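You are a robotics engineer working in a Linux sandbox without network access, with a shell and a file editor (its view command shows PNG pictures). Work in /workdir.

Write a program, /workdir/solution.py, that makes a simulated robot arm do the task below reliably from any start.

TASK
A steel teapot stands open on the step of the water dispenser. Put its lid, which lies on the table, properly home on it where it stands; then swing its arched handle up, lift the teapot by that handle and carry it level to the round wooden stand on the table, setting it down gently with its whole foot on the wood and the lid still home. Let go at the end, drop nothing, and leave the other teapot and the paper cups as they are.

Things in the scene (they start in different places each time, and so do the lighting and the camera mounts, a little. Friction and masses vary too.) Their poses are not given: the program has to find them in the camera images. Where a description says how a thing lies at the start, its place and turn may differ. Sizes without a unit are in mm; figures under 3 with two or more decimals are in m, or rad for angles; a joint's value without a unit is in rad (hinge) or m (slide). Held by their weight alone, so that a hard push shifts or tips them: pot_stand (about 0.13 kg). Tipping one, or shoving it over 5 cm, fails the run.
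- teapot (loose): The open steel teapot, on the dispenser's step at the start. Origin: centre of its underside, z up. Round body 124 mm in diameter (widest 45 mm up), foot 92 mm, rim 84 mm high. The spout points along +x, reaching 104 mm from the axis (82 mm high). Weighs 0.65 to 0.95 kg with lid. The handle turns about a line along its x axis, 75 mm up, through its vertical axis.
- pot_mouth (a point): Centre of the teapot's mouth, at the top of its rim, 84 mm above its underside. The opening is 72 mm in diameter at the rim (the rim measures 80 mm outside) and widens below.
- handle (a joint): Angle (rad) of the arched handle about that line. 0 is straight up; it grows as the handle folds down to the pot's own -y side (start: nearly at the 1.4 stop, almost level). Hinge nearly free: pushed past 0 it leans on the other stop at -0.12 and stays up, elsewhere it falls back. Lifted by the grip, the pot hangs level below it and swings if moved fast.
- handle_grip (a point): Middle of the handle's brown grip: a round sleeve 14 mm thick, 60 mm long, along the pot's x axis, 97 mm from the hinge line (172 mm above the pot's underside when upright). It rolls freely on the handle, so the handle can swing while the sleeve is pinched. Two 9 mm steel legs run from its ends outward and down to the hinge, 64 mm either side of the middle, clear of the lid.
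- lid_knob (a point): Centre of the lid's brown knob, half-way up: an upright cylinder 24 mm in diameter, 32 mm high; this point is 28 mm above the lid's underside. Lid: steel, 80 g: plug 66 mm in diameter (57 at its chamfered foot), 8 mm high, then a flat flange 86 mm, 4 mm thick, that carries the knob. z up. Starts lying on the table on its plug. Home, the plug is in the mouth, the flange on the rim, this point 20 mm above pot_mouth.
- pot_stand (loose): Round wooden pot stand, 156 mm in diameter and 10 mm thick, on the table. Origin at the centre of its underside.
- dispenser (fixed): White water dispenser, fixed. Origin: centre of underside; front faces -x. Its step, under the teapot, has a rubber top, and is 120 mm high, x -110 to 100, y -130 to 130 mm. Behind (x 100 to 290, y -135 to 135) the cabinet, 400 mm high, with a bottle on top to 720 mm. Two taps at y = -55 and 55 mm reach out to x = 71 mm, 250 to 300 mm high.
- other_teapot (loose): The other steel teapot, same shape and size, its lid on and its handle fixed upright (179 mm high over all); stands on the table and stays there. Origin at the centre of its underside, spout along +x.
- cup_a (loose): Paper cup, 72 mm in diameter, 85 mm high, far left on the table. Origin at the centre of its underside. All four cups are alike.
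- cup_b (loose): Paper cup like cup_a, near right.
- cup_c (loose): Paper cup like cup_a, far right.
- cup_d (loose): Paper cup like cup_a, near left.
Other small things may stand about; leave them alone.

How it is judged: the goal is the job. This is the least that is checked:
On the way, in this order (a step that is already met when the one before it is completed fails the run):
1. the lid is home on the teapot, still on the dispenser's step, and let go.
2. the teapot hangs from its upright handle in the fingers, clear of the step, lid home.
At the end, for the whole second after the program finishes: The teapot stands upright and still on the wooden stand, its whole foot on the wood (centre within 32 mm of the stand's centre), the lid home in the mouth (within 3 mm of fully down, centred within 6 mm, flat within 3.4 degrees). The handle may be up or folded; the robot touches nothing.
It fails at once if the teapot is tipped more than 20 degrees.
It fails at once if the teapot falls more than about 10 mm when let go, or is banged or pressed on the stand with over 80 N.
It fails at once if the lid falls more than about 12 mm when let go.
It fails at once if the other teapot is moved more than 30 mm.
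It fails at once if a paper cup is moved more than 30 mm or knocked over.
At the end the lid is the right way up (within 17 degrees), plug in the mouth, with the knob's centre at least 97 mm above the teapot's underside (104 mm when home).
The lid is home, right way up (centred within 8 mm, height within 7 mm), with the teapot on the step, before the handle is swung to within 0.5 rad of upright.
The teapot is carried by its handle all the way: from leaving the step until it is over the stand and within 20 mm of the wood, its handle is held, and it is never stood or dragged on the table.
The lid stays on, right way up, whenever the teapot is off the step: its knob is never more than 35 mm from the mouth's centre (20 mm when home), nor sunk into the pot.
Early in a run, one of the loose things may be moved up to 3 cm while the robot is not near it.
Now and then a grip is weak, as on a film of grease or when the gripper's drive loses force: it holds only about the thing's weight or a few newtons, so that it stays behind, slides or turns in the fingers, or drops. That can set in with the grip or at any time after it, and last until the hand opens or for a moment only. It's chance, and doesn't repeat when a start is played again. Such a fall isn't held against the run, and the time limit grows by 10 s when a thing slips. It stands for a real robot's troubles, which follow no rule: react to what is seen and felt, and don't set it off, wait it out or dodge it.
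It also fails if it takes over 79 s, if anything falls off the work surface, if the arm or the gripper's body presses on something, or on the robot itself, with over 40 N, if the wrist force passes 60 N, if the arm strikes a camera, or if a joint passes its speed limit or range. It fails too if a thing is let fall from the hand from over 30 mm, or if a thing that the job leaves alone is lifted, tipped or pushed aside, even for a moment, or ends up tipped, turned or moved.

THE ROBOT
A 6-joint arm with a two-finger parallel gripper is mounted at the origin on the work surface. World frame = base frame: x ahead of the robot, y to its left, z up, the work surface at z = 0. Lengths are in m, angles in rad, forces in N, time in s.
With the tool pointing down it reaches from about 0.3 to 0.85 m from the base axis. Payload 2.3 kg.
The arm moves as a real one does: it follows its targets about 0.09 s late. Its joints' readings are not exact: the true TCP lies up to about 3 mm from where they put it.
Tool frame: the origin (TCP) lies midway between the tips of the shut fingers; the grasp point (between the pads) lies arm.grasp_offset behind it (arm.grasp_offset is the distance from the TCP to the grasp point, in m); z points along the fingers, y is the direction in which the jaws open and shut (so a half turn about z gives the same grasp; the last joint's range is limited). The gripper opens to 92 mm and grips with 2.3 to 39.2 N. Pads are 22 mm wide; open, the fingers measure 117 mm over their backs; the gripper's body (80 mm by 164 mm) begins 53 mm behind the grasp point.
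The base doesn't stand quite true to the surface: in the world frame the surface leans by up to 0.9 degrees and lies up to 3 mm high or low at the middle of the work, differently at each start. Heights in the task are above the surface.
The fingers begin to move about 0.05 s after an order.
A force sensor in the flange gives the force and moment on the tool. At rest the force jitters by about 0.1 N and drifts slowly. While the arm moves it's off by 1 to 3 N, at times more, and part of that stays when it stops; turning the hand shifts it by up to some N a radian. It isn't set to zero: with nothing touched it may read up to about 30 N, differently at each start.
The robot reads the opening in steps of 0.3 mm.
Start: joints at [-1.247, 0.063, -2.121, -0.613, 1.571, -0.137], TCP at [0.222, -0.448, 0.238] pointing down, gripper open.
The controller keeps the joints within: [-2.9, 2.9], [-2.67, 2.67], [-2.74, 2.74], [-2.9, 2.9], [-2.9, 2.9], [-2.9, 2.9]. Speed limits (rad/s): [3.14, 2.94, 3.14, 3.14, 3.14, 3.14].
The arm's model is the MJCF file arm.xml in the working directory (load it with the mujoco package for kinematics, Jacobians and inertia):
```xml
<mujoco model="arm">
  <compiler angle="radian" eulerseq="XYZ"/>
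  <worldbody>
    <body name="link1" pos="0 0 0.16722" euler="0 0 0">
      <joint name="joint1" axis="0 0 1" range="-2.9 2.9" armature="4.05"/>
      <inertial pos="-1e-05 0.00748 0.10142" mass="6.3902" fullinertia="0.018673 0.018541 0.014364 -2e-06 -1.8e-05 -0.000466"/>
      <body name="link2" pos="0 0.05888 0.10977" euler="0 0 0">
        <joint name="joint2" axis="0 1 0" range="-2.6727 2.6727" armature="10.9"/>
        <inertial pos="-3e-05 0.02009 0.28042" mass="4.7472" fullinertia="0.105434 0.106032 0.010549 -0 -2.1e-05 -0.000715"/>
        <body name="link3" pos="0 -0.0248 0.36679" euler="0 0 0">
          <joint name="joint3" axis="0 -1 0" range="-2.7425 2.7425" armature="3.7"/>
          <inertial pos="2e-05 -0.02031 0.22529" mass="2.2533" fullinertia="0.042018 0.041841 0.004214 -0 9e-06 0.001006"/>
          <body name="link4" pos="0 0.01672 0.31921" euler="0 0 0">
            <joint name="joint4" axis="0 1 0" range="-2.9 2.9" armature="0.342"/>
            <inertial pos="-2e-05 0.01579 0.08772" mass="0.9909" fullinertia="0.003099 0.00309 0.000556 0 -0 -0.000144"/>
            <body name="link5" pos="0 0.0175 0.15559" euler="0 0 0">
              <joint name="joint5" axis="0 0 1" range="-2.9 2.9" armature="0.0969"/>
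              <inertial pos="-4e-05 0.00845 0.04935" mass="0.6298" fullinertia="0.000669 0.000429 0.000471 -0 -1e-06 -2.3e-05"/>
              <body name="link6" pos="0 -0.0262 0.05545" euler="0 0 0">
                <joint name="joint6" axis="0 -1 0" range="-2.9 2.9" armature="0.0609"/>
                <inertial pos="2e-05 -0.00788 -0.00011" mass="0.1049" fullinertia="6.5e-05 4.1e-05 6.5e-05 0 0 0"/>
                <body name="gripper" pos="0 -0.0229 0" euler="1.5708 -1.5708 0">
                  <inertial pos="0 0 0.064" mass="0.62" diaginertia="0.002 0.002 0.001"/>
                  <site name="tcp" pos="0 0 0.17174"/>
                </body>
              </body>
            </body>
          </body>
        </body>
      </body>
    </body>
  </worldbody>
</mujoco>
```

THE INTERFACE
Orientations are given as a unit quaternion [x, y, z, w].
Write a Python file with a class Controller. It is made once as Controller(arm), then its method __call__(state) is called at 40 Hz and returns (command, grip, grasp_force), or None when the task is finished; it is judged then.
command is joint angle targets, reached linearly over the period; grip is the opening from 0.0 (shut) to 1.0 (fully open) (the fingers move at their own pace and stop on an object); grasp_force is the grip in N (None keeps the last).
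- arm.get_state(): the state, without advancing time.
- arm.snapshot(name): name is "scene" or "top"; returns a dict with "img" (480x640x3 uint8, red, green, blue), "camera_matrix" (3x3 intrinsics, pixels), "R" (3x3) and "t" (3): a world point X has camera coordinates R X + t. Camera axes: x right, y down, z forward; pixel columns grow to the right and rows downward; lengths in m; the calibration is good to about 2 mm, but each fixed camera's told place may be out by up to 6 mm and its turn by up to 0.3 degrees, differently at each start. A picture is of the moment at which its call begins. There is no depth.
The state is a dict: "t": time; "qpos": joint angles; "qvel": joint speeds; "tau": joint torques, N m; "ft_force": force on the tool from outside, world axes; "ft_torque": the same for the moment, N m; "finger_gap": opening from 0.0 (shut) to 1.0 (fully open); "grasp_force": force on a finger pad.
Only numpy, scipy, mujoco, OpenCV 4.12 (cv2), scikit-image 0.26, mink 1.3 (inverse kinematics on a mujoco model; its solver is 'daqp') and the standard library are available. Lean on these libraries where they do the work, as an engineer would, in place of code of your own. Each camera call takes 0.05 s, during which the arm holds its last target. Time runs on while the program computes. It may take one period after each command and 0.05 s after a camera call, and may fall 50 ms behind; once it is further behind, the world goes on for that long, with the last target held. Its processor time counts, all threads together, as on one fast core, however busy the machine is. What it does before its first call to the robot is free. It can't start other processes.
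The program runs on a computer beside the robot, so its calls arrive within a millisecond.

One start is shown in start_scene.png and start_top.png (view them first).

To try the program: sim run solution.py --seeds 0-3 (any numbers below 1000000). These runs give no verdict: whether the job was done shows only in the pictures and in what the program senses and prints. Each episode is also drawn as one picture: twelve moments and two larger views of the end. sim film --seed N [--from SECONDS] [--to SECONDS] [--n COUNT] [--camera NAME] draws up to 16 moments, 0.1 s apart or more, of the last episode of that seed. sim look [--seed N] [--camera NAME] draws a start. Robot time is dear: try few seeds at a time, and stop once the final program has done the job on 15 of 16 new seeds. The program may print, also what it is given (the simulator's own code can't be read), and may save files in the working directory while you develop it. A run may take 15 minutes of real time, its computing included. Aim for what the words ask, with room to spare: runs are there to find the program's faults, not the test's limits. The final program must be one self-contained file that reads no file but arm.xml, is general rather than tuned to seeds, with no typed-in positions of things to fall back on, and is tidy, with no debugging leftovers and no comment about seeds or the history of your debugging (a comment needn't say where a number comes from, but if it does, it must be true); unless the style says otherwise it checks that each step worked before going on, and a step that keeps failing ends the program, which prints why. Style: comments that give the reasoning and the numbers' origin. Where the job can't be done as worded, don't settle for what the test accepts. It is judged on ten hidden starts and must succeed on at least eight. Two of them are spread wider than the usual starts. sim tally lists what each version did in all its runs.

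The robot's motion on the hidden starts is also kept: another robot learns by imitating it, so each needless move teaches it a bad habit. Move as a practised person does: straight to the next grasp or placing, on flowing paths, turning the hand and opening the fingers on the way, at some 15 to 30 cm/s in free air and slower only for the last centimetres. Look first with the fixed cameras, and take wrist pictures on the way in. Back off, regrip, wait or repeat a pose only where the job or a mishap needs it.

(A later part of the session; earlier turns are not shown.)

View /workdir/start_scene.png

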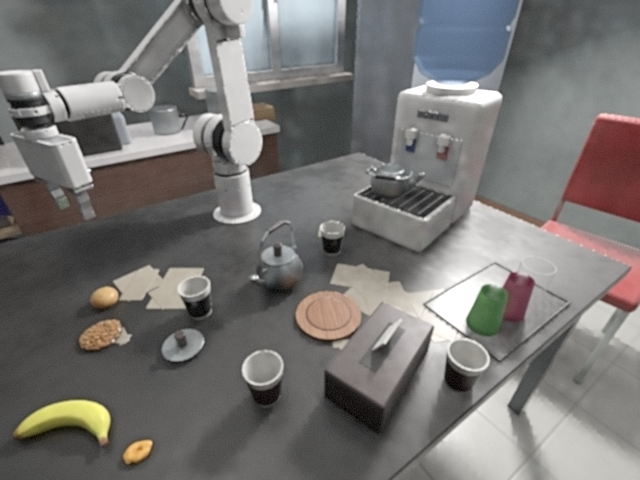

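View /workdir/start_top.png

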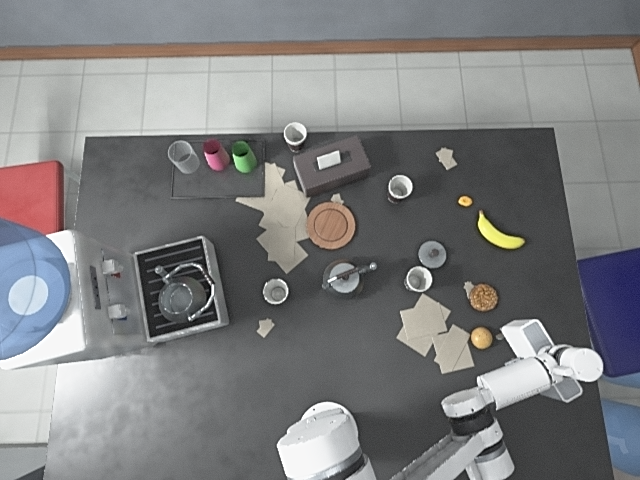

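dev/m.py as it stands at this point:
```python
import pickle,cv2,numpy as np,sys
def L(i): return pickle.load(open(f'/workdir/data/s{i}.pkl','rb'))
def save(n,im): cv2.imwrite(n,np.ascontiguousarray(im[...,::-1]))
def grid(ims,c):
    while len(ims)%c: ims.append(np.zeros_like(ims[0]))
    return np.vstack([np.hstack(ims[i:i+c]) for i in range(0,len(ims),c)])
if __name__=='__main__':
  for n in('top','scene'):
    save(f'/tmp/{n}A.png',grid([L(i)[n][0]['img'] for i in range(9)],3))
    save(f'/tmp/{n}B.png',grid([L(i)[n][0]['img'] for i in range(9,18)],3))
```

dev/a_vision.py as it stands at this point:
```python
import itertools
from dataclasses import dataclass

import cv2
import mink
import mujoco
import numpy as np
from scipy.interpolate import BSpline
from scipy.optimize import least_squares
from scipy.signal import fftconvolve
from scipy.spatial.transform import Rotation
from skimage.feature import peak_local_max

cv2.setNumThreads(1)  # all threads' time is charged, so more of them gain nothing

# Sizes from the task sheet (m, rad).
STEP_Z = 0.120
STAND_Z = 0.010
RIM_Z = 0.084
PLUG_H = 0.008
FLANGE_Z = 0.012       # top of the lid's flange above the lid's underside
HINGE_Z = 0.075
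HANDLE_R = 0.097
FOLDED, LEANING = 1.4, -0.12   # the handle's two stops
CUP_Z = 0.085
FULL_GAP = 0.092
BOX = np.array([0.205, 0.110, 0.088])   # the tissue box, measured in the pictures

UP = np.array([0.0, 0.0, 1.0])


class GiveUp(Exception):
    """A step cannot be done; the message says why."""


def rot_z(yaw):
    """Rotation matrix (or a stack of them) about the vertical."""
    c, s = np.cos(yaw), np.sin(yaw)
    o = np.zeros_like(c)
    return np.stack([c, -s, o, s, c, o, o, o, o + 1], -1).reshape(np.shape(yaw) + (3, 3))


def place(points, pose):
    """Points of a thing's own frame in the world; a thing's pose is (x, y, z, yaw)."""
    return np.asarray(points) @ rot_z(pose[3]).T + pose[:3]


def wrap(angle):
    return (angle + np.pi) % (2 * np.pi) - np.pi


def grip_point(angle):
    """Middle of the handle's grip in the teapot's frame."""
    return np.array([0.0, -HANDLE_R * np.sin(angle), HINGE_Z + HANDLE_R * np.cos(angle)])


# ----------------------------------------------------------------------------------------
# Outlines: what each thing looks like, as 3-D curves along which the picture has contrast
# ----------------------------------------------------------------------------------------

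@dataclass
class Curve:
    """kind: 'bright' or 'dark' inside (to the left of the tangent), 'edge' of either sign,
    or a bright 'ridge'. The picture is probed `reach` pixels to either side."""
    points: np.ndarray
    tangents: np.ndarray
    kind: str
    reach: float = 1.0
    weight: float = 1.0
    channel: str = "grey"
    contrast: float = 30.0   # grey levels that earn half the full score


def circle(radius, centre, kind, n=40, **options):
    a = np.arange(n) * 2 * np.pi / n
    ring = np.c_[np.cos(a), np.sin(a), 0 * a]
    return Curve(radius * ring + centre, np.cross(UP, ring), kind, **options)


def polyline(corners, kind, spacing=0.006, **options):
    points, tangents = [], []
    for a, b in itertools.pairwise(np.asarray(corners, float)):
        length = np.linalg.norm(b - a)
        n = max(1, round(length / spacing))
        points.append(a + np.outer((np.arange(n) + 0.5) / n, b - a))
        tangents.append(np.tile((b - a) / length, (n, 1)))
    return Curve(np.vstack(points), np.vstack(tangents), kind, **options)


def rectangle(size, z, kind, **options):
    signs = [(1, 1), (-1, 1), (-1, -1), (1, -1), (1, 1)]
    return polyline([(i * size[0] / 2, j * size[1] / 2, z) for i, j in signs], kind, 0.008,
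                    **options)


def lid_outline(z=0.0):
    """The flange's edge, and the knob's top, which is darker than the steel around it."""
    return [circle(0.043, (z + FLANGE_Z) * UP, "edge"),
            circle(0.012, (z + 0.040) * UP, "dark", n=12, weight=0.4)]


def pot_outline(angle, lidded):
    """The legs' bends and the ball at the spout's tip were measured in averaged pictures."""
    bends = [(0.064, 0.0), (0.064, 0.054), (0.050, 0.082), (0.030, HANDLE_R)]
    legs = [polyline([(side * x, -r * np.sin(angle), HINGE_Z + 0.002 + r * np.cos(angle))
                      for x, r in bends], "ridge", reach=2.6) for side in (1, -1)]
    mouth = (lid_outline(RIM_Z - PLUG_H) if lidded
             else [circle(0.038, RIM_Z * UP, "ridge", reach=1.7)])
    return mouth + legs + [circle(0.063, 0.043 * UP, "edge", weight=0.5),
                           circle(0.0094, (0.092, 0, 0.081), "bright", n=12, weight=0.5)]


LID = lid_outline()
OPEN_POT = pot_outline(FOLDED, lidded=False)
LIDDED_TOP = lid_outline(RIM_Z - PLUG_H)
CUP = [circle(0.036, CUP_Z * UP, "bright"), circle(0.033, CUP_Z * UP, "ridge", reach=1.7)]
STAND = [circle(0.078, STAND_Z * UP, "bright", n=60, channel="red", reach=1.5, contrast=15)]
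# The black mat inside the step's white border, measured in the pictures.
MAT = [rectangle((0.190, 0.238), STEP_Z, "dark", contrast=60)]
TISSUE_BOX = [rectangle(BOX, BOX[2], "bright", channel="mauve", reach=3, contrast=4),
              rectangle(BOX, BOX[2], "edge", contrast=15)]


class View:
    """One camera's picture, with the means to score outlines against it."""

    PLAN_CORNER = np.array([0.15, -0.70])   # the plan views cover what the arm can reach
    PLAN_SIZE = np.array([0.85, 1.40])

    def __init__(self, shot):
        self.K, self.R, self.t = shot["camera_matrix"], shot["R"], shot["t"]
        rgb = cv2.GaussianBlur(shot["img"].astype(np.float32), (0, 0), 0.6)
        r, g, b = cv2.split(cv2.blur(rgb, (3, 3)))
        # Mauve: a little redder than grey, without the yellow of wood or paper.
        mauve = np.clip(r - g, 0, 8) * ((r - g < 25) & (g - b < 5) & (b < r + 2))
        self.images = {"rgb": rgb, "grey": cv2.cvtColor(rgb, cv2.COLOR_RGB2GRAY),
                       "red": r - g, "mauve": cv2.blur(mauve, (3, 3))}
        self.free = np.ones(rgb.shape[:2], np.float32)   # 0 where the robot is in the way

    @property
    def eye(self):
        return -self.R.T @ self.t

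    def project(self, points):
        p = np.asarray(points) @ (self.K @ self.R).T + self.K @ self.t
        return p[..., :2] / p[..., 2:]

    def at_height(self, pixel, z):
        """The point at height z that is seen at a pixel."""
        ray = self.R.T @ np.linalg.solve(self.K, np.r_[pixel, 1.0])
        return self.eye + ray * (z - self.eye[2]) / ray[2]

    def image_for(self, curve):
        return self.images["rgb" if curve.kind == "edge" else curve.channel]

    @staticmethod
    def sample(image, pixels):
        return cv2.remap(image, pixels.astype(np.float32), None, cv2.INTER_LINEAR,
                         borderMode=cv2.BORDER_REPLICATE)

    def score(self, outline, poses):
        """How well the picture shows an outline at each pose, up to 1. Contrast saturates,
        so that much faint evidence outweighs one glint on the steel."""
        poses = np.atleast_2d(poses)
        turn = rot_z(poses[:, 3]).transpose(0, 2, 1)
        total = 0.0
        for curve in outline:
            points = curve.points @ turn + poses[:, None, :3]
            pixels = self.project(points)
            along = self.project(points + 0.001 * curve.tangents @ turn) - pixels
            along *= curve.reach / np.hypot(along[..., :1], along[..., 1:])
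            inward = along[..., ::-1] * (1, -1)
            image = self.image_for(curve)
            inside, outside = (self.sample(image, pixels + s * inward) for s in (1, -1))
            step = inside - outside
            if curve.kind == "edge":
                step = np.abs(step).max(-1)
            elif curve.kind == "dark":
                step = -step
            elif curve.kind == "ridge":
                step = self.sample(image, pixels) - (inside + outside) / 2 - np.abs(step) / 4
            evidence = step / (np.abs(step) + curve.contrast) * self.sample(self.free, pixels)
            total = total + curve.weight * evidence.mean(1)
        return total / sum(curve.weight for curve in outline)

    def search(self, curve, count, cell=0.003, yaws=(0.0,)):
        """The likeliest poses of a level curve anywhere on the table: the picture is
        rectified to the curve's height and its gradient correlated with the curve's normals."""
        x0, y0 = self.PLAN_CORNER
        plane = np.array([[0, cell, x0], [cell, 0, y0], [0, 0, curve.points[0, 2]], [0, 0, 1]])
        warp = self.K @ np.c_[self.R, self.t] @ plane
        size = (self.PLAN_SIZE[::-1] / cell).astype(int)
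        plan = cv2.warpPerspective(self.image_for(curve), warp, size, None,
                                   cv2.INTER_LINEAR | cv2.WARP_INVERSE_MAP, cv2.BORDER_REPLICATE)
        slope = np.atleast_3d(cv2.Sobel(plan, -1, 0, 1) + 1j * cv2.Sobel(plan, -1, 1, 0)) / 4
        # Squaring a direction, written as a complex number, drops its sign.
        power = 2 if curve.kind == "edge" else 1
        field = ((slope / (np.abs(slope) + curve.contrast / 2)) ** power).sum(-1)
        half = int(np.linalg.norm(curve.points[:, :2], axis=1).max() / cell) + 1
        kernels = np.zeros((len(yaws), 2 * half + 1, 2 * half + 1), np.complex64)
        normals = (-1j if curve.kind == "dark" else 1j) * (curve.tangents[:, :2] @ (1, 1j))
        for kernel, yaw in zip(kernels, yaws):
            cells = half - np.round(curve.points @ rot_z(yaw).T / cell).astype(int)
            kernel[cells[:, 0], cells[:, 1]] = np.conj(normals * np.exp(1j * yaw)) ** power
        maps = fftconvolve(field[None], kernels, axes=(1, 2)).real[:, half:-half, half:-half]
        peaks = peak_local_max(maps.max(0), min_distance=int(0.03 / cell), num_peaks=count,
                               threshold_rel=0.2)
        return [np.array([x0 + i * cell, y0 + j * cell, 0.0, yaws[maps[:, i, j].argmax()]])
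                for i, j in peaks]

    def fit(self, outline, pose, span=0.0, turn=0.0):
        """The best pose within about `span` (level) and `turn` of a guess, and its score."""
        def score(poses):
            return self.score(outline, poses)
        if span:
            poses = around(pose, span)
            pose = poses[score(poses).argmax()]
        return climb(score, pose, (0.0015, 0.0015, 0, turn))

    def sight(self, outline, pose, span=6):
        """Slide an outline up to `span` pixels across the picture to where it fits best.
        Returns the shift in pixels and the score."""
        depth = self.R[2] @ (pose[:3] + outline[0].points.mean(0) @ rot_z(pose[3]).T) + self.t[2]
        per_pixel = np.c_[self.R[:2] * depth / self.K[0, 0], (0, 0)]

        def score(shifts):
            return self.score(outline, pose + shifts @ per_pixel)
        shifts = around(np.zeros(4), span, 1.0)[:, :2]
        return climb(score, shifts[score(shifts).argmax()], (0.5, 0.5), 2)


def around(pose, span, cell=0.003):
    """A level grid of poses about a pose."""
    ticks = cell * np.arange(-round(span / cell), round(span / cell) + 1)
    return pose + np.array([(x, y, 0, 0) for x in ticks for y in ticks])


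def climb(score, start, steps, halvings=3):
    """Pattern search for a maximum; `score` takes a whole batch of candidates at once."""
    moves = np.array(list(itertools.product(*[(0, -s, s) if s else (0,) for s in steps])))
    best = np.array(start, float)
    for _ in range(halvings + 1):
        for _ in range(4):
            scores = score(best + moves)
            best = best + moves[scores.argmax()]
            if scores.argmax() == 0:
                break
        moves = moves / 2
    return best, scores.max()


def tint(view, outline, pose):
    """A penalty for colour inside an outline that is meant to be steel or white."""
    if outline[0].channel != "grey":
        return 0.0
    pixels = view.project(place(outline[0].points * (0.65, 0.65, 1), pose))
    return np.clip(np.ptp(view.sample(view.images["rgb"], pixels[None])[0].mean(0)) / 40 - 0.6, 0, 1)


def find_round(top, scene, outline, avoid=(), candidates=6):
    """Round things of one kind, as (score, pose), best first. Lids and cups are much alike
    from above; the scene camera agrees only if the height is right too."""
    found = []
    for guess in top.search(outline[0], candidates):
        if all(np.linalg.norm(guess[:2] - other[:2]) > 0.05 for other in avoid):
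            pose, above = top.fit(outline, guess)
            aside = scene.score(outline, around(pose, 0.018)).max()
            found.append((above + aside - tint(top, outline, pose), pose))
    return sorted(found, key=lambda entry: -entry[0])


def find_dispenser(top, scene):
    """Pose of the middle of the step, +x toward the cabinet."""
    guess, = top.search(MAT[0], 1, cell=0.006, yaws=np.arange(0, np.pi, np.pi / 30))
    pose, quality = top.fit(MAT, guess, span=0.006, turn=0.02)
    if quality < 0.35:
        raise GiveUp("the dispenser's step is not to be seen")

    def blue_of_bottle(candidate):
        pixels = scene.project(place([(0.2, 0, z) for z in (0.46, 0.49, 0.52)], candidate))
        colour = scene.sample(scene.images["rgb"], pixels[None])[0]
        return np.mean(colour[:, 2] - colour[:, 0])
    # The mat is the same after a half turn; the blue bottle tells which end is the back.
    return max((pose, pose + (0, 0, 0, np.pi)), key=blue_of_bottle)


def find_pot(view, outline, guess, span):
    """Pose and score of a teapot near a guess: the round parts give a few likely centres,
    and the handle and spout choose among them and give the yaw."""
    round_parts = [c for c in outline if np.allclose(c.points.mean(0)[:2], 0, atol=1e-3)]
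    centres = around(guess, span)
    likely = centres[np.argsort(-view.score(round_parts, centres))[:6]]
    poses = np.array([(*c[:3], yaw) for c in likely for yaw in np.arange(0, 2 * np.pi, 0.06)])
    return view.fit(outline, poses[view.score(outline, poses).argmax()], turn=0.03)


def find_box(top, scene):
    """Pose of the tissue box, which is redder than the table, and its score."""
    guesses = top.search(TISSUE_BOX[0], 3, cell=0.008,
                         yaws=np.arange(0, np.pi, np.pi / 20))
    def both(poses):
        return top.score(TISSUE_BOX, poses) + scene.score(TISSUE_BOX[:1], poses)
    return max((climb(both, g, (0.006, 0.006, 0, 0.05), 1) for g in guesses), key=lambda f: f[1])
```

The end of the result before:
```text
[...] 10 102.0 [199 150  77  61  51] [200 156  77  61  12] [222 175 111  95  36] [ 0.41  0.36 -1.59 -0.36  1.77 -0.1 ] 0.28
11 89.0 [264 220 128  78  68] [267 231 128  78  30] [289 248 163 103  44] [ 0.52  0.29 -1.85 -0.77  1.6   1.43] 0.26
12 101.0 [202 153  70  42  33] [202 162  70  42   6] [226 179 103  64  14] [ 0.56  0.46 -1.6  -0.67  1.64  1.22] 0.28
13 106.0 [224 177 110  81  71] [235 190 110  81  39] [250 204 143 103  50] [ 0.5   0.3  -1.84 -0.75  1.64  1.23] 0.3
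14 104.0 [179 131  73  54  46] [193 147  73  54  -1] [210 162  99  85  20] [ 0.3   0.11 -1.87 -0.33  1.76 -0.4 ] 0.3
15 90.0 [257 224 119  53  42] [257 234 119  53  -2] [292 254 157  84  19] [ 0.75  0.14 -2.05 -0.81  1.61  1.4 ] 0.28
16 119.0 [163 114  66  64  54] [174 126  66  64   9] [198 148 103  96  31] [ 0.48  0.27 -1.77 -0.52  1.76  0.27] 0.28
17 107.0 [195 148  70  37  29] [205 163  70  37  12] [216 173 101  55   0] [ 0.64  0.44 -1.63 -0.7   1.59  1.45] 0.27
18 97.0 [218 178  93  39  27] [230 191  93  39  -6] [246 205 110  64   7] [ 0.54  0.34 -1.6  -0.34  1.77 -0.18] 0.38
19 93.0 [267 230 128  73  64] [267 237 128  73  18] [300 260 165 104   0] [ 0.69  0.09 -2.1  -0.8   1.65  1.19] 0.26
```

```bash
cd /workdir/dev; cat > b_robot.py <<'E'


def calibrate(views, marks, hand):
    """Correct the told camera poses and find the table's plane, by bundle adjustment.

    marks: (point, pixel in each view) for things whose height above the table is point[2];
    hand: (point, pixel in the top view), which ties the result to the arm's own readings.
    Returns each camera's (R, t) and the table's height as coefficients of (1, x, y).
    """
    guesses = np.array([point for point, _ in marks])
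    seen = np.array([pixels for _, pixels in marks])
    middle = guesses[:, :2].mean(0)
    # Standard deviations, about half the sheet's bounds: turn and place of each camera,
    # then the table's height and slopes.
    prior = np.r_[2 * ([0.0026] * 3 + [0.003] * 3), 0.002, 0.008, 0.008]

    def unpack(x):
        cameras = []
        for view, error in zip(views, (x[:15] * prior)[:12].reshape(2, 6)):
            R = Rotation.from_rotvec(error[:3]).as_matrix() @ view.R
            cameras.append((R, -R @ (view.eye + error[3:])))
        height, *slope = x[12:15] * prior[12:]
        return cameras, np.r_[height - middle @ slope, slope]

    def residuals(x):
        cameras, table = unpack(x)
        points = guesses + np.c_[0.003 * x[15:].reshape(-1, 2), table[0] + guesses[:, :2] @ table[1:]]
        points = np.vstack([points, hand[0]])
        rays = [(points @ R.T + t) @ view.K.T for view, (R, t) in zip(views, cameras)]
        pixels = np.stack([ray[:, :2] / ray[:, 2:] for ray in rays], 1)
        # Outlines are found to about 0.4 pixel; the hand has the arm's own error on top.
        return np.r_[x[:15], (pixels[:-1] - seen).ravel() / 0.4, (pixels[-1, 0] - hand[1]) / 0.6]

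    result = least_squares(residuals, np.zeros(15 + 2 * len(marks)), loss="huber", f_scale=2.0,
                           ftol=1e-3, max_nfev=12)
    return unpack(result.x)


# ----------------------------------------------------------------------------------------
# The arm. A hand pose is (x, y, z, yaw, lean): the point between the pads, the heading of
# the tool's x axis, and the tool's lean about that axis (0 is straight down).
# ----------------------------------------------------------------------------------------

DT = 0.025


def hand_rotation(pose):
    pose = np.asarray(pose)
    return Rotation.from_euler("ZX", pose[..., 3:] + (0, np.pi)).as_matrix()


def moved(pose, offset):
    return pose + np.r_[offset, 0, 0]


def cylinder(a, b, radius, rings=2, n=12):
    """Points on a cylinder whose axis, from a to b, lies along a coordinate axis."""
    across = np.eye(3)[np.asarray(a) == np.asarray(b)]
    angles = np.arange(n) * 2 * np.pi / n
    ring = radius * np.c_[np.cos(angles), np.sin(angles)] @ across
    return np.vstack([ring + centre for centre in np.linspace(a, b, rings)])


def block(low, high, counts=(2, 2, 2)):
    """A grid of points that fills a box."""
    return np.array(list(itertools.product(*map(np.linspace, low, high, counts))))


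class Kinematics:
    """Forward and inverse kinematics, and what the arm hides from a camera."""

    # The links' bulk in their own frames, laid over the pictures until it matched.
    LINKS = [("link2", cylinder((0, 0.02, 0), (0, 0.02, 0.37), 0.05)),
             ("link2", cylinder((0, -0.1, 0.367), (0, 0.07, 0.367), 0.06)),
             ("link3", cylinder((0, -0.02, 0), (0, -0.02, 0.32), 0.04)),
             ("link4", cylinder((0, -0.12, 0), (0, 0.045, 0), 0.037)),
             ("link4", cylinder((0, 0.0175, 0.03), (0, 0.0175, 0.19), 0.037)),
             ("link5", cylinder((0, -0.055, 0.0555), (0, 0.056, 0.0555), 0.036))]

    def __init__(self, grasp_offset):
        model = mujoco.MjModel.from_xml_path("arm.xml")
        self.grasp_offset = grasp_offset
        self.read, self.ordered = mink.Configuration(model), mink.Configuration(model)
        self.task = mink.FrameTask("tcp", "site", position_cost=1.0, orientation_cost=0.3)

    def frame(self, qpos):
        """The point between the pads and the tool's rotation."""
        self.read.update(qpos)
        site = self.read.data.site("tcp")
        R = site.xmat.reshape(3, 3).copy()
        return site.xpos - self.grasp_offset * R[:, 2], R

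    def solve(self, pose):
        """Joint targets for a pose near the last one."""
        R = hand_rotation(pose)
        tcp = pose[:3] + self.grasp_offset * R[:, 2]
        self.task.set_target(mink.SE3.from_rotation_and_translation(mink.SO3.from_matrix(R), tcp))
        for _ in range(2):
            step = mink.solve_ik(self.ordered, [self.task], 1.0, "daqp", damping=1e-6)
            self.ordered.integrate_inplace(step, 1.0)
        if np.linalg.norm(self.task.compute_error(self.ordered)[:3]) > 0.003:
            raise GiveUp("the place is out of the arm's reach")
        return self.ordered.q

    def mask(self, view, state):
        """Mark where links, gripper and fingers are in a view."""
        point, R = self.frame(state["qpos"])
        bodies = [(self.read.data.body(name), points) for name, points in self.LINKS]
        parts = [points @ body.xmat.reshape(3, 3).T + body.xpos for body, points in bodies]
        gap = state["finger_gap"] * FULL_GAP / 2
        hand = [block((-0.026, -0.083, -0.155), (0.026, 0.083, -0.053))]
        hand += [block((-0.012, s * gap, -0.053), (0.012, s * (gap + 0.013), 0.012)) for s in (1, -1)]
        for part in parts + [points @ R.T + point for points in hand]:
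            hull = cv2.convexHull(view.project(part).round().astype(np.int32))
            cv2.fillConvexPoly(view.free, hull, 0.0)

    def hand_outline(self, view, qpos):
        """The gripper's silhouette and the wrist's cap, about the returned point. Their sizes
        were fitted to pictures from the top camera."""
        point, R = self.frame(qpos)
        corners = np.vstack([block((-0.0226, -0.081, -0.061), (0.0226, 0.081, -0.061), (2, 2, 1)),
                             block((-0.0226, -0.079, -0.156), (0.0226, 0.079, -0.156), (2, 2, 1))])
        corners = corners @ R.T + point
        hull = cv2.convexHull(view.project(corners).astype(np.float32), returnPoints=False)[:, 0]
        centre = point - 0.15 * R[:, 2]
        return [polyline(corners[np.r_[hull, hull[0]]] - centre, "edge", 0.008),
                circle(0.0283, -0.116 * R[:, 2], "edge", n=30, weight=0.5)], centre


# ----------------------------------------------------------------------------------------
# Paths
# ----------------------------------------------------------------------------------------

FREE_SPEED = 0.30
TURN_ARM = 0.16   # m of travel that a radian of turning counts as: 1.9 rad/s at most
MARGIN = 0.025    # room to keep from everything, where the path's two ends leave that much

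# The hand as points in the tool's frame, about the point between the pads.
HAND = np.vstack([block((-0.04, -0.082, -0.16), (0.04, 0.082, -0.053), (4, 7, 3)),
                  block((-0.011, -0.042, -0.03), (0.011, 0.042, 0.0115), (2, 4, 2)),
                  cylinder((0, 0, -0.27), (0, 0, -0.19), 0.037, n=8)])
POT = np.vstack([cylinder((0, 0, 0), (0, 0, 0.09), 0.046), [(0, 0, 0)],
                 cylinder((0, 0, 0.025), (0, 0, 0.065), 0.062),
                 block((0.08, -0.01, 0.06), (0.104, 0.01, 0.092))])


def solid(pose, centre, half=(0, 0), radius=0.0, z=(0, 0)):
    """An upright box, cylinder or rounded box, given in the frame of the thing at `pose`."""
    return np.r_[place((*centre, 0), pose)[:2], pose[3], half, radius, pose[2] + np.array(z)]


def pot_solids(pose, angle):
    _, y, z = grip_point(angle)
    return [solid(pose, (0, 0), radius=0.062, z=(0, RIM_Z)),
            solid(pose, (0.07, 0), (0.024, 0), 0.01, (0, 0.092)),
            solid(pose, (0, y), (0.055, 0), 0.012, (0, z + 0.007))]


def clearance(solids, path, load=()):
    """Least distance to the solids at each pose of a path, of the hand and of its load
    (points that turn with the hand but don't lean with it)."""
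    path = np.atleast_2d(path)
    points = np.concatenate([HAND @ hand_rotation(path).transpose(0, 2, 1),
                             np.reshape(load, (-1, 3)) @ rot_z(path[:, 3]).transpose(0, 2, 1)], 1)
    x, y, z = (points + path[:, None, :3]).astype(np.float32).transpose(2, 0, 1)
    least = np.full(len(path), np.inf)
    for cx, cy, yaw, half_x, half_y, radius, low, high in np.array(solids, np.float32):
        c, s = np.cos(yaw), np.sin(yaw)
        u = np.abs(c * (x - cx) + s * (y - cy)) - half_x
        v = np.abs(c * (y - cy) - s * (x - cx)) - half_y
        aside = np.sqrt(u.clip(0) ** 2 + v.clip(0) ** 2) + np.maximum(u, v).clip(None, 0) - radius
        above = np.maximum(low - z, z - high)
        distance = (np.sqrt(aside.clip(0) ** 2 + above.clip(0) ** 2)
                    + np.maximum(aside, above).clip(None, 0))
        least = np.minimum(least, distance.min(1))
    return least


def trajectory(start, legs, blend=(0.25, 0.15)):
    """One pose per period along legs of (pose, speed). Moving averages over the `blend`
    times round the corners and ease the start and the stop."""
    poses = np.array([start] + [pose for pose, _ in legs])
    steps = np.diff(poses, axis=0)
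    lengths = np.maximum(np.linalg.norm(steps[:, :3], axis=1), TURN_ARM * np.abs(steps[:, 3:]).max(1))
    times = np.r_[0, np.cumsum(lengths / [speed for _, speed in legs] + 1e-6)]
    kernel = np.convolve(*[np.full(n, 1 / n) for n in np.round(np.divide(blend, DT)).astype(int)])
    pad = (len(kernel) - 1) * DT
    ticks = np.arange(DT - pad, times[-1] + pad + DT, DT)
    return np.stack([np.convolve(np.interp(ticks, times, axis), kernel, "valid")
                     for axis in poses.T], 1)


def plan(solids, start, leave, arrive, load=(), speed=FREE_SPEED, blend=(0.25, 0.15)):
    """The quickest clear trajectory that begins with the legs `leave` and ends with the legs
    `arrive`, out of a family of arches between the two."""
    a, b = leave[-1][0] if leave else start, arrive[0][0]
    paths = []
    for height, rise, fall in itertools.product(np.arange(0, 0.25, 0.03), (0.3, 0.1, 0), (0.3, 0.1, 0)):
        vias = [a + rise * (b - a), b + fall * (a - b)]
        for via in vias:
            via[2] = max(via[2], min(a[2], b[2]) + height)
        paths.append(trajectory(start, leave + [(via, speed) for via in vias] + arrive, blend))
    ends = clearance(solids, [a, b], load)
    best = (-np.inf, None)
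    for path in sorted(paths, key=len):
        probes = path[::3]
        # Near an end, where room may be short, the path must gain room as it draws away.
        needed = [room + 0.4 * np.linalg.norm(probes[:, :2] - end[:2], axis=1) - 0.004
                  for room, end in zip(clearance(solids, path[[0, -1]], load), (start, path[-1]))]
        spare = (clearance(solids, probes, load) - np.minimum(MARGIN, np.minimum(*needed))).min()
        if spare >= 0:
            return path
        best = max(best, (spare, path), key=lambda entry: entry[0])
    if best[0] < -0.015:
        raise GiveUp("there is no clear way for the hand")
    return best[1]
E
cat > c_job.py <<'E'


# ----------------------------------------------------------------------------------------
# The job
# ----------------------------------------------------------------------------------------

KNOB_GRASP = 0.036   # above the lid's underside: high on the knob, to keep the gripper's body high
KNOB, SLEEVE = 0.024, 0.014


class Mishap(Exception):
    """A step went wrong in a way that another try may mend."""


class Controller:
    def __init__(self, arm):
        self.arm = arm
        self.kin = Kinematics(arm.grasp_offset)
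        self.cameras = {}
        self.opening, self.squeeze = FULL_GAP, 20.0
        self.job = self.run()

    def __call__(self, state):
        self.state = state
        try:
            pose = next(self.job)
            self.pose = pose
            return self.kin.solve(pose), self.opening / FULL_GAP, self.squeeze
        except GiveUp as reason:
            print(f"Stopped: {reason}.")
        except StopIteration:
            pass
        return None

    @property
    def gap(self):
        return self.state["finger_gap"] * FULL_GAP

    @property
    def hand(self):
        return self.kin.frame(self.state["qpos"])[0]

    def look(self, name):
        state = self.arm.get_state()
        view = View(self.arm.snapshot(name))
        view.R, view.t = self.cameras.get(name, (view.R, view.t))
        self.kin.mask(view, state)
        return view

    def on_table(self, pose, height=0.0):
        return np.r_[pose[:2], self.table @ (1, *pose[:2]) + height, pose[3]]

    def survey(self):
        top, scene = views = self.look("top"), self.look("scene")
        step = find_dispenser(top, scene)
        pot, quality = find_pot(top, OPEN_POT, step + (0, 0, STEP_Z, 0), 0.08)
        if quality < 0.3:
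            raise GiveUp("there is no open teapot on the step")
        cups = [pose for score, pose in find_round(top, scene, CUP, [pot], 8) if score > 0.6]
        stands = find_round(top, scene, STAND, candidates=3)
        pairs = [(s + t, lid, other)
                 for (s, lid), (t, other) in itertools.product(
                     *[find_round(top, scene, outline, cups + [pot], 10) for outline in (LID, LIDDED_TOP)])
                 if min(s, t) > 0.5 and np.linalg.norm(lid[:2] - other[:2]) > 0.08]
        if not pairs or not stands or stands[0][0] < 0.5:
            raise GiveUp("the lid, the stand and the other teapot are not all to be seen")
        _, lid, other = max(pairs, key=lambda pair: pair[0])
        other = find_pot(top, OTHER_POT, other, 0.003)[0]
        box, box_score = find_box(top, scene)
        things = {"step": (MAT, step), "pot": (OPEN_POT, pot), "stand": (STAND, stands[0][1]),
                  "lid": (LID, lid), "other": (LIDDED_TOP, other)}
        things.update({f"cup{i}": (CUP, cup) for i, cup in enumerate(cups)})

        marks, spots = [], {}
        for name, (outline, pose) in things.items():
            point = pose[:3] + outline[0].points[0, 2] * UP
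            shift, score = scene.sight(outline, pose, 7)
            spots[name] = top.project(point), point[2]
            if score > 0.3:
                marks.append((point, (top.project(point), scene.project(point) + shift)))
        outline, centre = self.kin.hand_outline(top, self.state["qpos"])
        top.free[:] = 1
        shift, _ = top.sight(outline, np.r_[centre, 0], 8)
        cameras, self.table = calibrate(views, marks, (centre, top.project(centre) + shift))
        self.cameras = dict(zip(("top", "scene"), cameras))
        top.R, top.t = cameras[0]
        self.things, self.outlines = {}, {}
        for name, (outline, pose) in things.items():
            pixel, height = spots[name]
            point = top.at_height(pixel, height + self.on_table(pose)[2])
            self.things[name] = self.on_table(np.r_[point, pose[3]], pose[2])
            self.outlines[name] = outline
        self.box = box if box_score > 0.3 else None
        self.angle = FOLDED

    def solids(self, with_pot=True):
        step = self.things["step"]
        solids = [solid(step, (0, 0), (0.105, 0.13), z=(0, STEP_Z)),
                  solid(step, (0.2, 0), (0.095, 0.135), z=(0, 0.4)),
                  solid(step, (0.0905, 0), (0.0145, 0.07), z=(0.25, 0.3)),
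                  solid(step, (0.2, 0), radius=0.12, z=(0.42, 0.72))]
        solids += pot_solids(self.things["other"], 0.0)
        solids += [solid(pose, (0, 0), radius=0.036, z=(0, CUP_Z))
                   for name, pose in self.things.items() if name.startswith("cup")]
        if self.box is not None:
            solids += [solid(self.box, (0, 0), BOX[:2] / 2, z=(0, BOX[2])),
                       solid(self.box, (0, 0), (0.05, 0.02), z=(0, BOX[2] + 0.04))]
        return solids + (pot_solids(self.things["pot"], self.angle) if with_pot else [])

    def choose_yaw(self, point, yaws, liked, lean=0.0, load=(), with_pot=True):
        """A hand pose at a point: enough room first, then the least turning."""
        yaws = np.array([y for y in yaws if abs(y - np.arctan2(point[1], point[0])) < 2.4])
        poses = np.array([(*point, yaw, lean) for yaw in yaws])
        room = clearance(self.solids(with_pot), poses, load)
        turning = np.abs(yaws[:, None] - liked).sum(1)
        return poses[np.argmax(np.minimum(room, MARGIN) - 0.004 * turning)]

    def follow(self, path):
        yield from path

    def hold(self, seconds):
        for _ in range(round(seconds / DT)):
            yield self.pose

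    def run(self):
        self.kin.ordered.update(self.state["qpos"])
        point, R = self.kin.frame(self.state["qpos"])
        self.pose = np.r_[point, np.arctan2(R[1, 0], R[0, 0]), 0]
        self.survey()
        pot, step, lid = self.things["pot"], self.things["step"], self.things["lid"]
        HALF = np.pi * np.arange(-3, 3)
        seat = self.choose_yaw(place((0, 0, RIM_Z - PLUG_H + KNOB_GRASP), pot), step[3] + HALF, [self.pose[3]] , with_pot=False)
        grasp = self.choose_yaw(lid[:3] + KNOB_GRASP * UP, np.arange(-3.2, 3.2, 0.1), [self.pose[3], seat[3]])
        self.opening = 0.058
        self.tag='to_lid'
        yield from plan(self.solids(), self.pose, [], [(moved(grasp, 0.06 * UP), FREE_SPEED), (moved(grasp, 0.02 * UP), 0.2), (grasp, 0.08)])
        self.opening = 0.0
        self.tag='close'
        yield from self.hold(0.15)
        self.look('top'); self.look('scene')
        yield from self.hold(0.4)
        self.tag='to_pot'
        load = cylinder((0, 0, -KNOB_GRASP), (0, 0, -0.024), 0.043)
        hover = moved(seat, 0.03 * UP)
        yield from plan(self.solids(), self.pose, [(moved(grasp, 0.03 * UP), 0.15)], [(moved(hover, 0.025 * UP), FREE_SPEED), (hover, 0.12)], load)
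        self.tag='hover'
        yield from self.hold(0.15)
        self.look('top'); self.look('scene')
        zero = self.state["ft_force"]
        self.tag='insert'
        for pose in trajectory(self.pose, [(moved(seat, 0.014 * UP), 0.06), (moved(seat, -0.008 * UP), 0.012)], (0.1, 0.1)):
            yield pose
            if self.state["ft_force"][2] - zero[2] > 3:
                break
        self.tag='touch'
        self.pose = np.r_[self.hand, self.pose[3:]]
        yield from self.hold(0.2)
        self.opening = 0.044
        self.tag='release'
        yield from self.hold(0.3)
        yield from trajectory(self.pose, [(moved(self.pose, 0.04 * UP), 0.15)])
        self.look('top'); self.look('scene')
        self.tag='to_handle'
        yaw = pot[3] + HALF[np.argmin(abs(pot[3] + HALF - self.pose[3]))]
        lean = 0.3 * np.cos(yaw - pot[3])
        arc = [np.r_[place(grip_point(a), pot), yaw, lean] for a in np.linspace(FOLDED, 0, 15)]
        back = -hand_rotation(arc[0])[:, 2]
        yield from trajectory(self.pose, [(moved(arc[0], 0.055 * back), 0.25), (arc[0], 0.1)])
        self.tag='close2'
        yield from self.hold(0.15)
        self.look('top'); self.look('scene')
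        self.opening, self.squeeze = 0.0, 5.0
        yield from self.hold(0.7)
        self.squeeze = 15.0
        self.tag='swing'
        yield from trajectory(self.pose, [(p, 0.12) for p in arc[1:]])
        self.squeeze = 39.0
        self.tag='lift'
        stand = self.things["stand"]
        load = POT @ rot_z(pot[3] - yaw).T - grip_point(0)
        down = self.choose_yaw(stand[:3] + STAND_Z * UP + grip_point(0), yaw + np.arange(-3, 3.1, 0.2), [yaw], lean, load, False)
        zero = self.state["ft_force"]
        path = plan(self.solids(False), self.pose, [(moved(self.pose, 0.035 * UP), 0.07)], [(moved(down, 0.05 * UP), 0.22), (moved(down, 0.008 * UP), 0.1), (moved(down, -0.012 * UP), 0.015)], load, 0.22, (0.7, 0.25))
        hang = None
        for pose in path:
            yield pose
            if hang is None and pose[2] < down[2] + 0.02:
                hang = self.state["ft_force"][2]; self.tag='lower'
            if hang is not None and self.state["ft_force"][2] - hang > 4:
                break
        self.tag='down'
        self.pose = np.r_[self.hand, self.pose[3:]]
        yield from self.hold(0.2)
        heading = pot[3] + down[3] - yaw
        self.tag='lean'
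        yield from trajectory(self.pose, [(moved(self.pose, rot_z(heading) @ (grip_point(-0.1) - grip_point(0))), 0.05)], (0.1, 0.1))
        self.opening = 0.05
        self.tag='open'
        yield from self.hold(0.35)
        yield from trajectory(self.pose, [(moved(self.pose, -0.07 * hand_rotation(self.pose)[:, 2]), 0.2)])
        self.look('top'); self.look('scene')
E
sed -i 's/^LIDDED_TOP = /OTHER_POT = pot_outline(0.0, lidded=True)\nLIDDED_TOP = /' a_vision.py
cat > hook.py <<'E'

import pickle as _pk, time as _tm
_Base = Controller
class _Arm:
    def __init__(s, arm, c): s.a=arm; s.c=c; s.grasp_offset=arm.grasp_offset
    def get_state(s): return s.a.get_state()
    def snapshot(s, n):
        st=s.a.get_state(); x=s.a.snapshot(n); s.c._shots.append((n,s.c._where(),st,x)); return x
class Controller(_Base):
    def __init__(s, arm):
        s._shots=[]; s._log=[]; s._fn='/workdir/data/run_%d.pkl'%_tm.time_ns(); print(s._fn); s._th=[]
        super().__init__(_Arm(arm,s))
    def _where(s):
        if hasattr(s,'tag'): return s.tag
        g=s.job; out=[]
        while g is not None and hasattr(g,'gi_code') and not g.gi_running:
            out.append(g.gi_code.co_name); g=g.gi_yieldfrom
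        if not out:
            import sys; f=sys._getframe(2)
            while f.f_code.co_name!='__call__': out.insert(0,f.f_code.co_name); f=f.f_back
        return '/'.join(out[1:])
    def _save(s):
        _pk.dump(dict(shots=s._shots,log=s._log,things=getattr(s,'things',0),cameras=s.cameras,table=getattr(s,'table',0)),open(s._fn,'wb'))
    def __call__(s, st):
        t=_tm.process_time()
        try: r=super().__call__(st)
        except Exception:
            s._save(); raise
        s._log.append((st,s._where(),s.pose.copy(),s.kin.frame(st['qpos'])[0],s.opening,s.squeeze,_tm.process_time()-t,{k:v.copy() for k,v in getattr(s,'things',{}).items()}))
        if r is None: s._save()
        return r
E
cat > go.sh <<'E'
#!/bin/bash
cd /workdir; cat dev/a_vision.py dev/b_robot.py dev/c_job.py > solution.py; cat solution.py dev/hook.py > dev/logged.py
[ -z "$1" ] && exit
sim run dev/logged.py --seeds $1 --film | tee /tmp/o.txt | grep -v run_
awk '/^seed/{s=$2; sub(":","",s)} /run_[0-9]/{print "mv",$1,"data/r" s ".pkl"}' /tmp/o.txt | sh
E
chmod +x go.sh; ./go.sh
cat > dry.py <<'E'
import os,sys,time;os.chdir('/workdir');sys.path.insert(0,'/workdir')
from m import *
import solution as so
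np.set_printoptions(suppress=True,precision=2,linewidth=200)
class A:
    grasp_offset=.0115
    def __init__(s,d):s.d=d;s.st=dict(d['state'])
    def get_state(s):return s.st
    def snapshot(s,n):return s.d[n][0]
ls=so.least_squares
def ls2(*a,**k):
    t=time.time();r=ls(*a,**k);print('  BA',r.x[:15],'res',r.fun[15:].std().round(2),abs(r.fun[15:]).max().round(1),len(r.fun),r.nfev,round(time.time()-t,3));return r
so.least_squares=ls2
for i in range(20):
    a=A(L(i));c=so.Controller(a);n=0;slow=[];vm=0
    while 1:
        t=time.time();r=c(a.st);t=time.time()-t
        if t>.04:slow.append((c.tag,round(t,2)))
        if r is None:break
        vm=np.maximum(vm,abs(r[0]-a.st['qpos'])*40);a.st=dict(a.st,qpos=r[0]);n+=1
    print(i,n/40,vm,slow)
E
OMP_NUM_THREADS=1 python dry.py
```

```text
  BA [ 0.72 -0.06 -0.47 -0.82  0.05  0.16  1.27 -0.24 -0.17  0.38  0.64 -1.42  0.63 -0.11  1.34] res 0.52 1.3 53 10 0.066
0 20.575 [0.68 0.94 1.27 1.4  0.25 1.58] [('to_lid', 1.05), ('to_pot', 0.24), ('lift', 0.09)]
  BA [-0.83 -1.26 -0.39  0.04 -1.02  0.83 -0.74  0.07  0.19 -0.94  0.72  0.44 -0.71 -1.26  0.12] res 0.58 1.4 49 11 0.049
1 21.7 [0.67 0.65 0.73 0.75 0.44 1.35] [('to_lid', 0.6), ('to_pot', 0.19), ('lift', 0.09)]
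  BA [ 0.96  0.14 -0.25 -1.03  0.44 -0.66 -0.1  -0.01 -0.42  0.15  0.04  0.48 -0.01  0.4   1.6 ] res 0.38 1.1 53 7 0.035
2 19.55 [0.73 1.12 0.58 1.27 0.52 2.05] [('to_lid', 0.63), ('to_pot', 0.19), ('lift', 0.12)]
  BA [ 0.04  0.54 -0.38 -0.53  0.74 -0.65 -1.09  0.22 -0.49 -0.42  0.15  0.61 -0.25  1.49  0.51] res 0.47 1.5 53 6 0.032
3 20.425 [0.71 0.81 1.18 1.22 0.66 1.96] [('to_lid', 0.45), ('to_pot', 0.15), ('lift', 0.1)]
  BA [-0.54  0.05  0.75  0.25 -0.01  0.43  0.66 -0.36 -0.28 -0.14 -0.28 -1.04  0.5  -1.08  0.13] res 0.31 0.8 53 7 0.035
4 21.675 [0.62 0.8  1.26 1.28 0.69 1.95] [('to_lid', 0.47), ('to_pot', 0.21), ('lift', 0.17)]
  BA [-0.35 -0.21  0.65 -0.16  0.07  0.28 -0.35 -0.64 -0.61 -0.78  0.26 -0.1  -0.2  -0.08  1.25] res 0.64 1.7 49 8 0.037
5 20.725 [0.8  0.88 1.48 1.55 0.35 1.48] [('to_lid', 0.57), ('to_pot', 0.21), ('lift', 0.21)]
  BA [-0.27  0.42 -0.41 -0.04  0.76 -0.03  0.19 -0.13  0.15 -0.41  0.32 -0.3  -0.11 -1.07  0.53] res 0.29 0.8 53 6 0.032
6 19.025 [0.61 0.75 1.03 1.07 0.53 0.92] [('to_lid', 0.53), ('to_pot', 0.17), ('lift', 0.12)]
  BA [ 0.1   0.04 -0.61  0.04  0.47 -0.4   0.19  0.5   0.35 -0.02 -0.04 -0.09  0.18 -0.01  0.93] res 2.05 11.3 49 6 0.029
7 20.3 [0.7  0.69 1.09 1.07 0.44 1.22] [('to_lid', 0.47), ('to_pot', 0.22), ('lift', 0.09)]
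  BA [-0.28  0.46 -0.6  -0.19  0.67 -0.27 -1.05  0.14  0.02 -0.88  0.26  1.01 -0.77 -0.5  -0.2 ] res 0.36 1.0 49 9 0.044
8 20.275 [0.65 0.74 0.93 1.01 0.56 1.03] [('to_lid', 0.47), ('to_pot', 0.17), ('lift', 0.09)]
  BA [ 0.95 -0.09 -0.01 -1.37 -0.3   0.12  0.22 -0.19 -0.31  0.19 -0.21  0.04  0.12 -0.75 -0.3 ] res 0.43 1.4 53 11 0.054
9 20.225 [0.56 0.66 1.42 1.5  0.15 0.8 ] [('to_lid', 0.58), ('to_pot', 0.17), ('lift', 0.1)]
  BA [-0.14  0.23  0.07 -0.    0.39  0.07  0.31  0.36 -0.03 -0.45 -0.59 -0.    0.05 -1.06  0.88] res 0.39 0.9 49 7 0.035
Stopped: the place is out of the arm's reach.
10 13.2 [0.67 0.59 0.79 0.81 0.46 1.25] [('to_lid', 0.46), ('to_pot', 0.22)]
  BA [-0.56  0.1  -0.34  0.56  0.23 -0.24 -0.79 -0.53  0.1  -0.42  1.17  0.48 -0.64  0.4  -0.34] res 0.36 1.1 53 8 0.037
11 19.0 [0.65 0.82 1.46 1.57 0.36 1.67] [('to_lid', 0.66), ('to_pot', 0.17), ('lift', 0.1)]
  BA [ 0.18 -0.54  0.13 -0.15 -0.32  0.17 -1.16  0.14  0.17 -0.42 -0.42  1.02 -0.51  1.26 -0.89] res 0.32 0.8 53 6 0.031
12 21.975 [0.67 0.77 1.51 1.56 0.5  1.78] [('to_lid', 0.62), ('to_pot', 0.16), ('lift', 0.13)]
  BA [ 0.8  -0.22 -0.37 -0.66 -0.02 -0.54 -0.06 -0.14  0.29  0.47  0.17  0.58 -0.07 -0.39  0.24] res 0.26 0.7 53 8 0.041
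13 19.7 [0.67 0.75 1.42 1.47 0.47 1.52] [('to_lid', 0.54), ('to_pot', 0.16), ('lift', 0.09)]
  BA [-0.12 -0.36 -0.45 -0.13 -0.44  0.01 -0.4   0.37 -0.09  0.08  0.3  -0.08  0.1   0.91 -0.24] res 0.56 1.8 53 6 0.03
14 19.85 [0.71 1.04 0.54 1.23 0.47 1.19] [('to_lid', 0.44), ('to_pot', 0.21), ('lift', 0.09)]
  BA [ 0.08 -0.55 -1.18 -0.27  0.05 -0.13 -0.56  0.35  0.24 -0.74  0.94  0.55 -0.59  0.03  1.7 ] res 1.22 6.4 53 9 0.041
15 20.875 [0.72 0.85 1.05 1.12 0.41 1.74] [('to_lid', 0.49), ('to_pot', 0.16), ('lift', 0.14)]
  BA [-0.42  0.91 -0.29  0.31  0.97 -0.36 -0.4   0.81  0.19 -0.56 -0.86  0.62 -0.2  -0.19 -0.6 ] res 1.17 6.2 49 7 0.034
16 21.5 [0.79 0.94 0.56 1.07 0.53 1.98] [('to_lid', 0.58), ('to_pot', 0.21), ('lift', 0.17)]
  BA [-0.85 -0.53  0.17  0.77 -0.44  0.3  -0.34 -0.01 -0.36 -0.63  0.61  0.2  -0.4   0.12  1.45] res 0.2 0.6 49 6 0.03
17 21.8 [0.56 0.74 1.56 1.6  0.26 1.15] [('to_lid', 0.49), ('to_pot', 0.24), ('lift', 0.24)]
  BA [ 0.06 -0.53 -1.   -0.57 -0.32  0.85 -0.7   1.19 -0.04 -0.99 -0.18  0.05 -0.39  1.48  0.33] res 0.56 2.0 49 6 0.03
18 19.775 [0.68 0.94 0.64 1.09 0.53 1.13] [('to_lid', 0.43), ('to_pot', 0.17), ('lift', 0.08)]
  BA [ 0.97 -0.98 -0.64 -1.05 -0.63  0.49  0.19  0.24  0.15 -0.15  0.24 -0.18 -0.02  0.43  0.91] res 0.35 0.9 53 10 0.052
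19 20.675 [0.72 0.79 0.93 0.95 0.54 1.88] [('to_lid', 0.66), ('to_pot', 0.17), ('lift', 0.13)]
```

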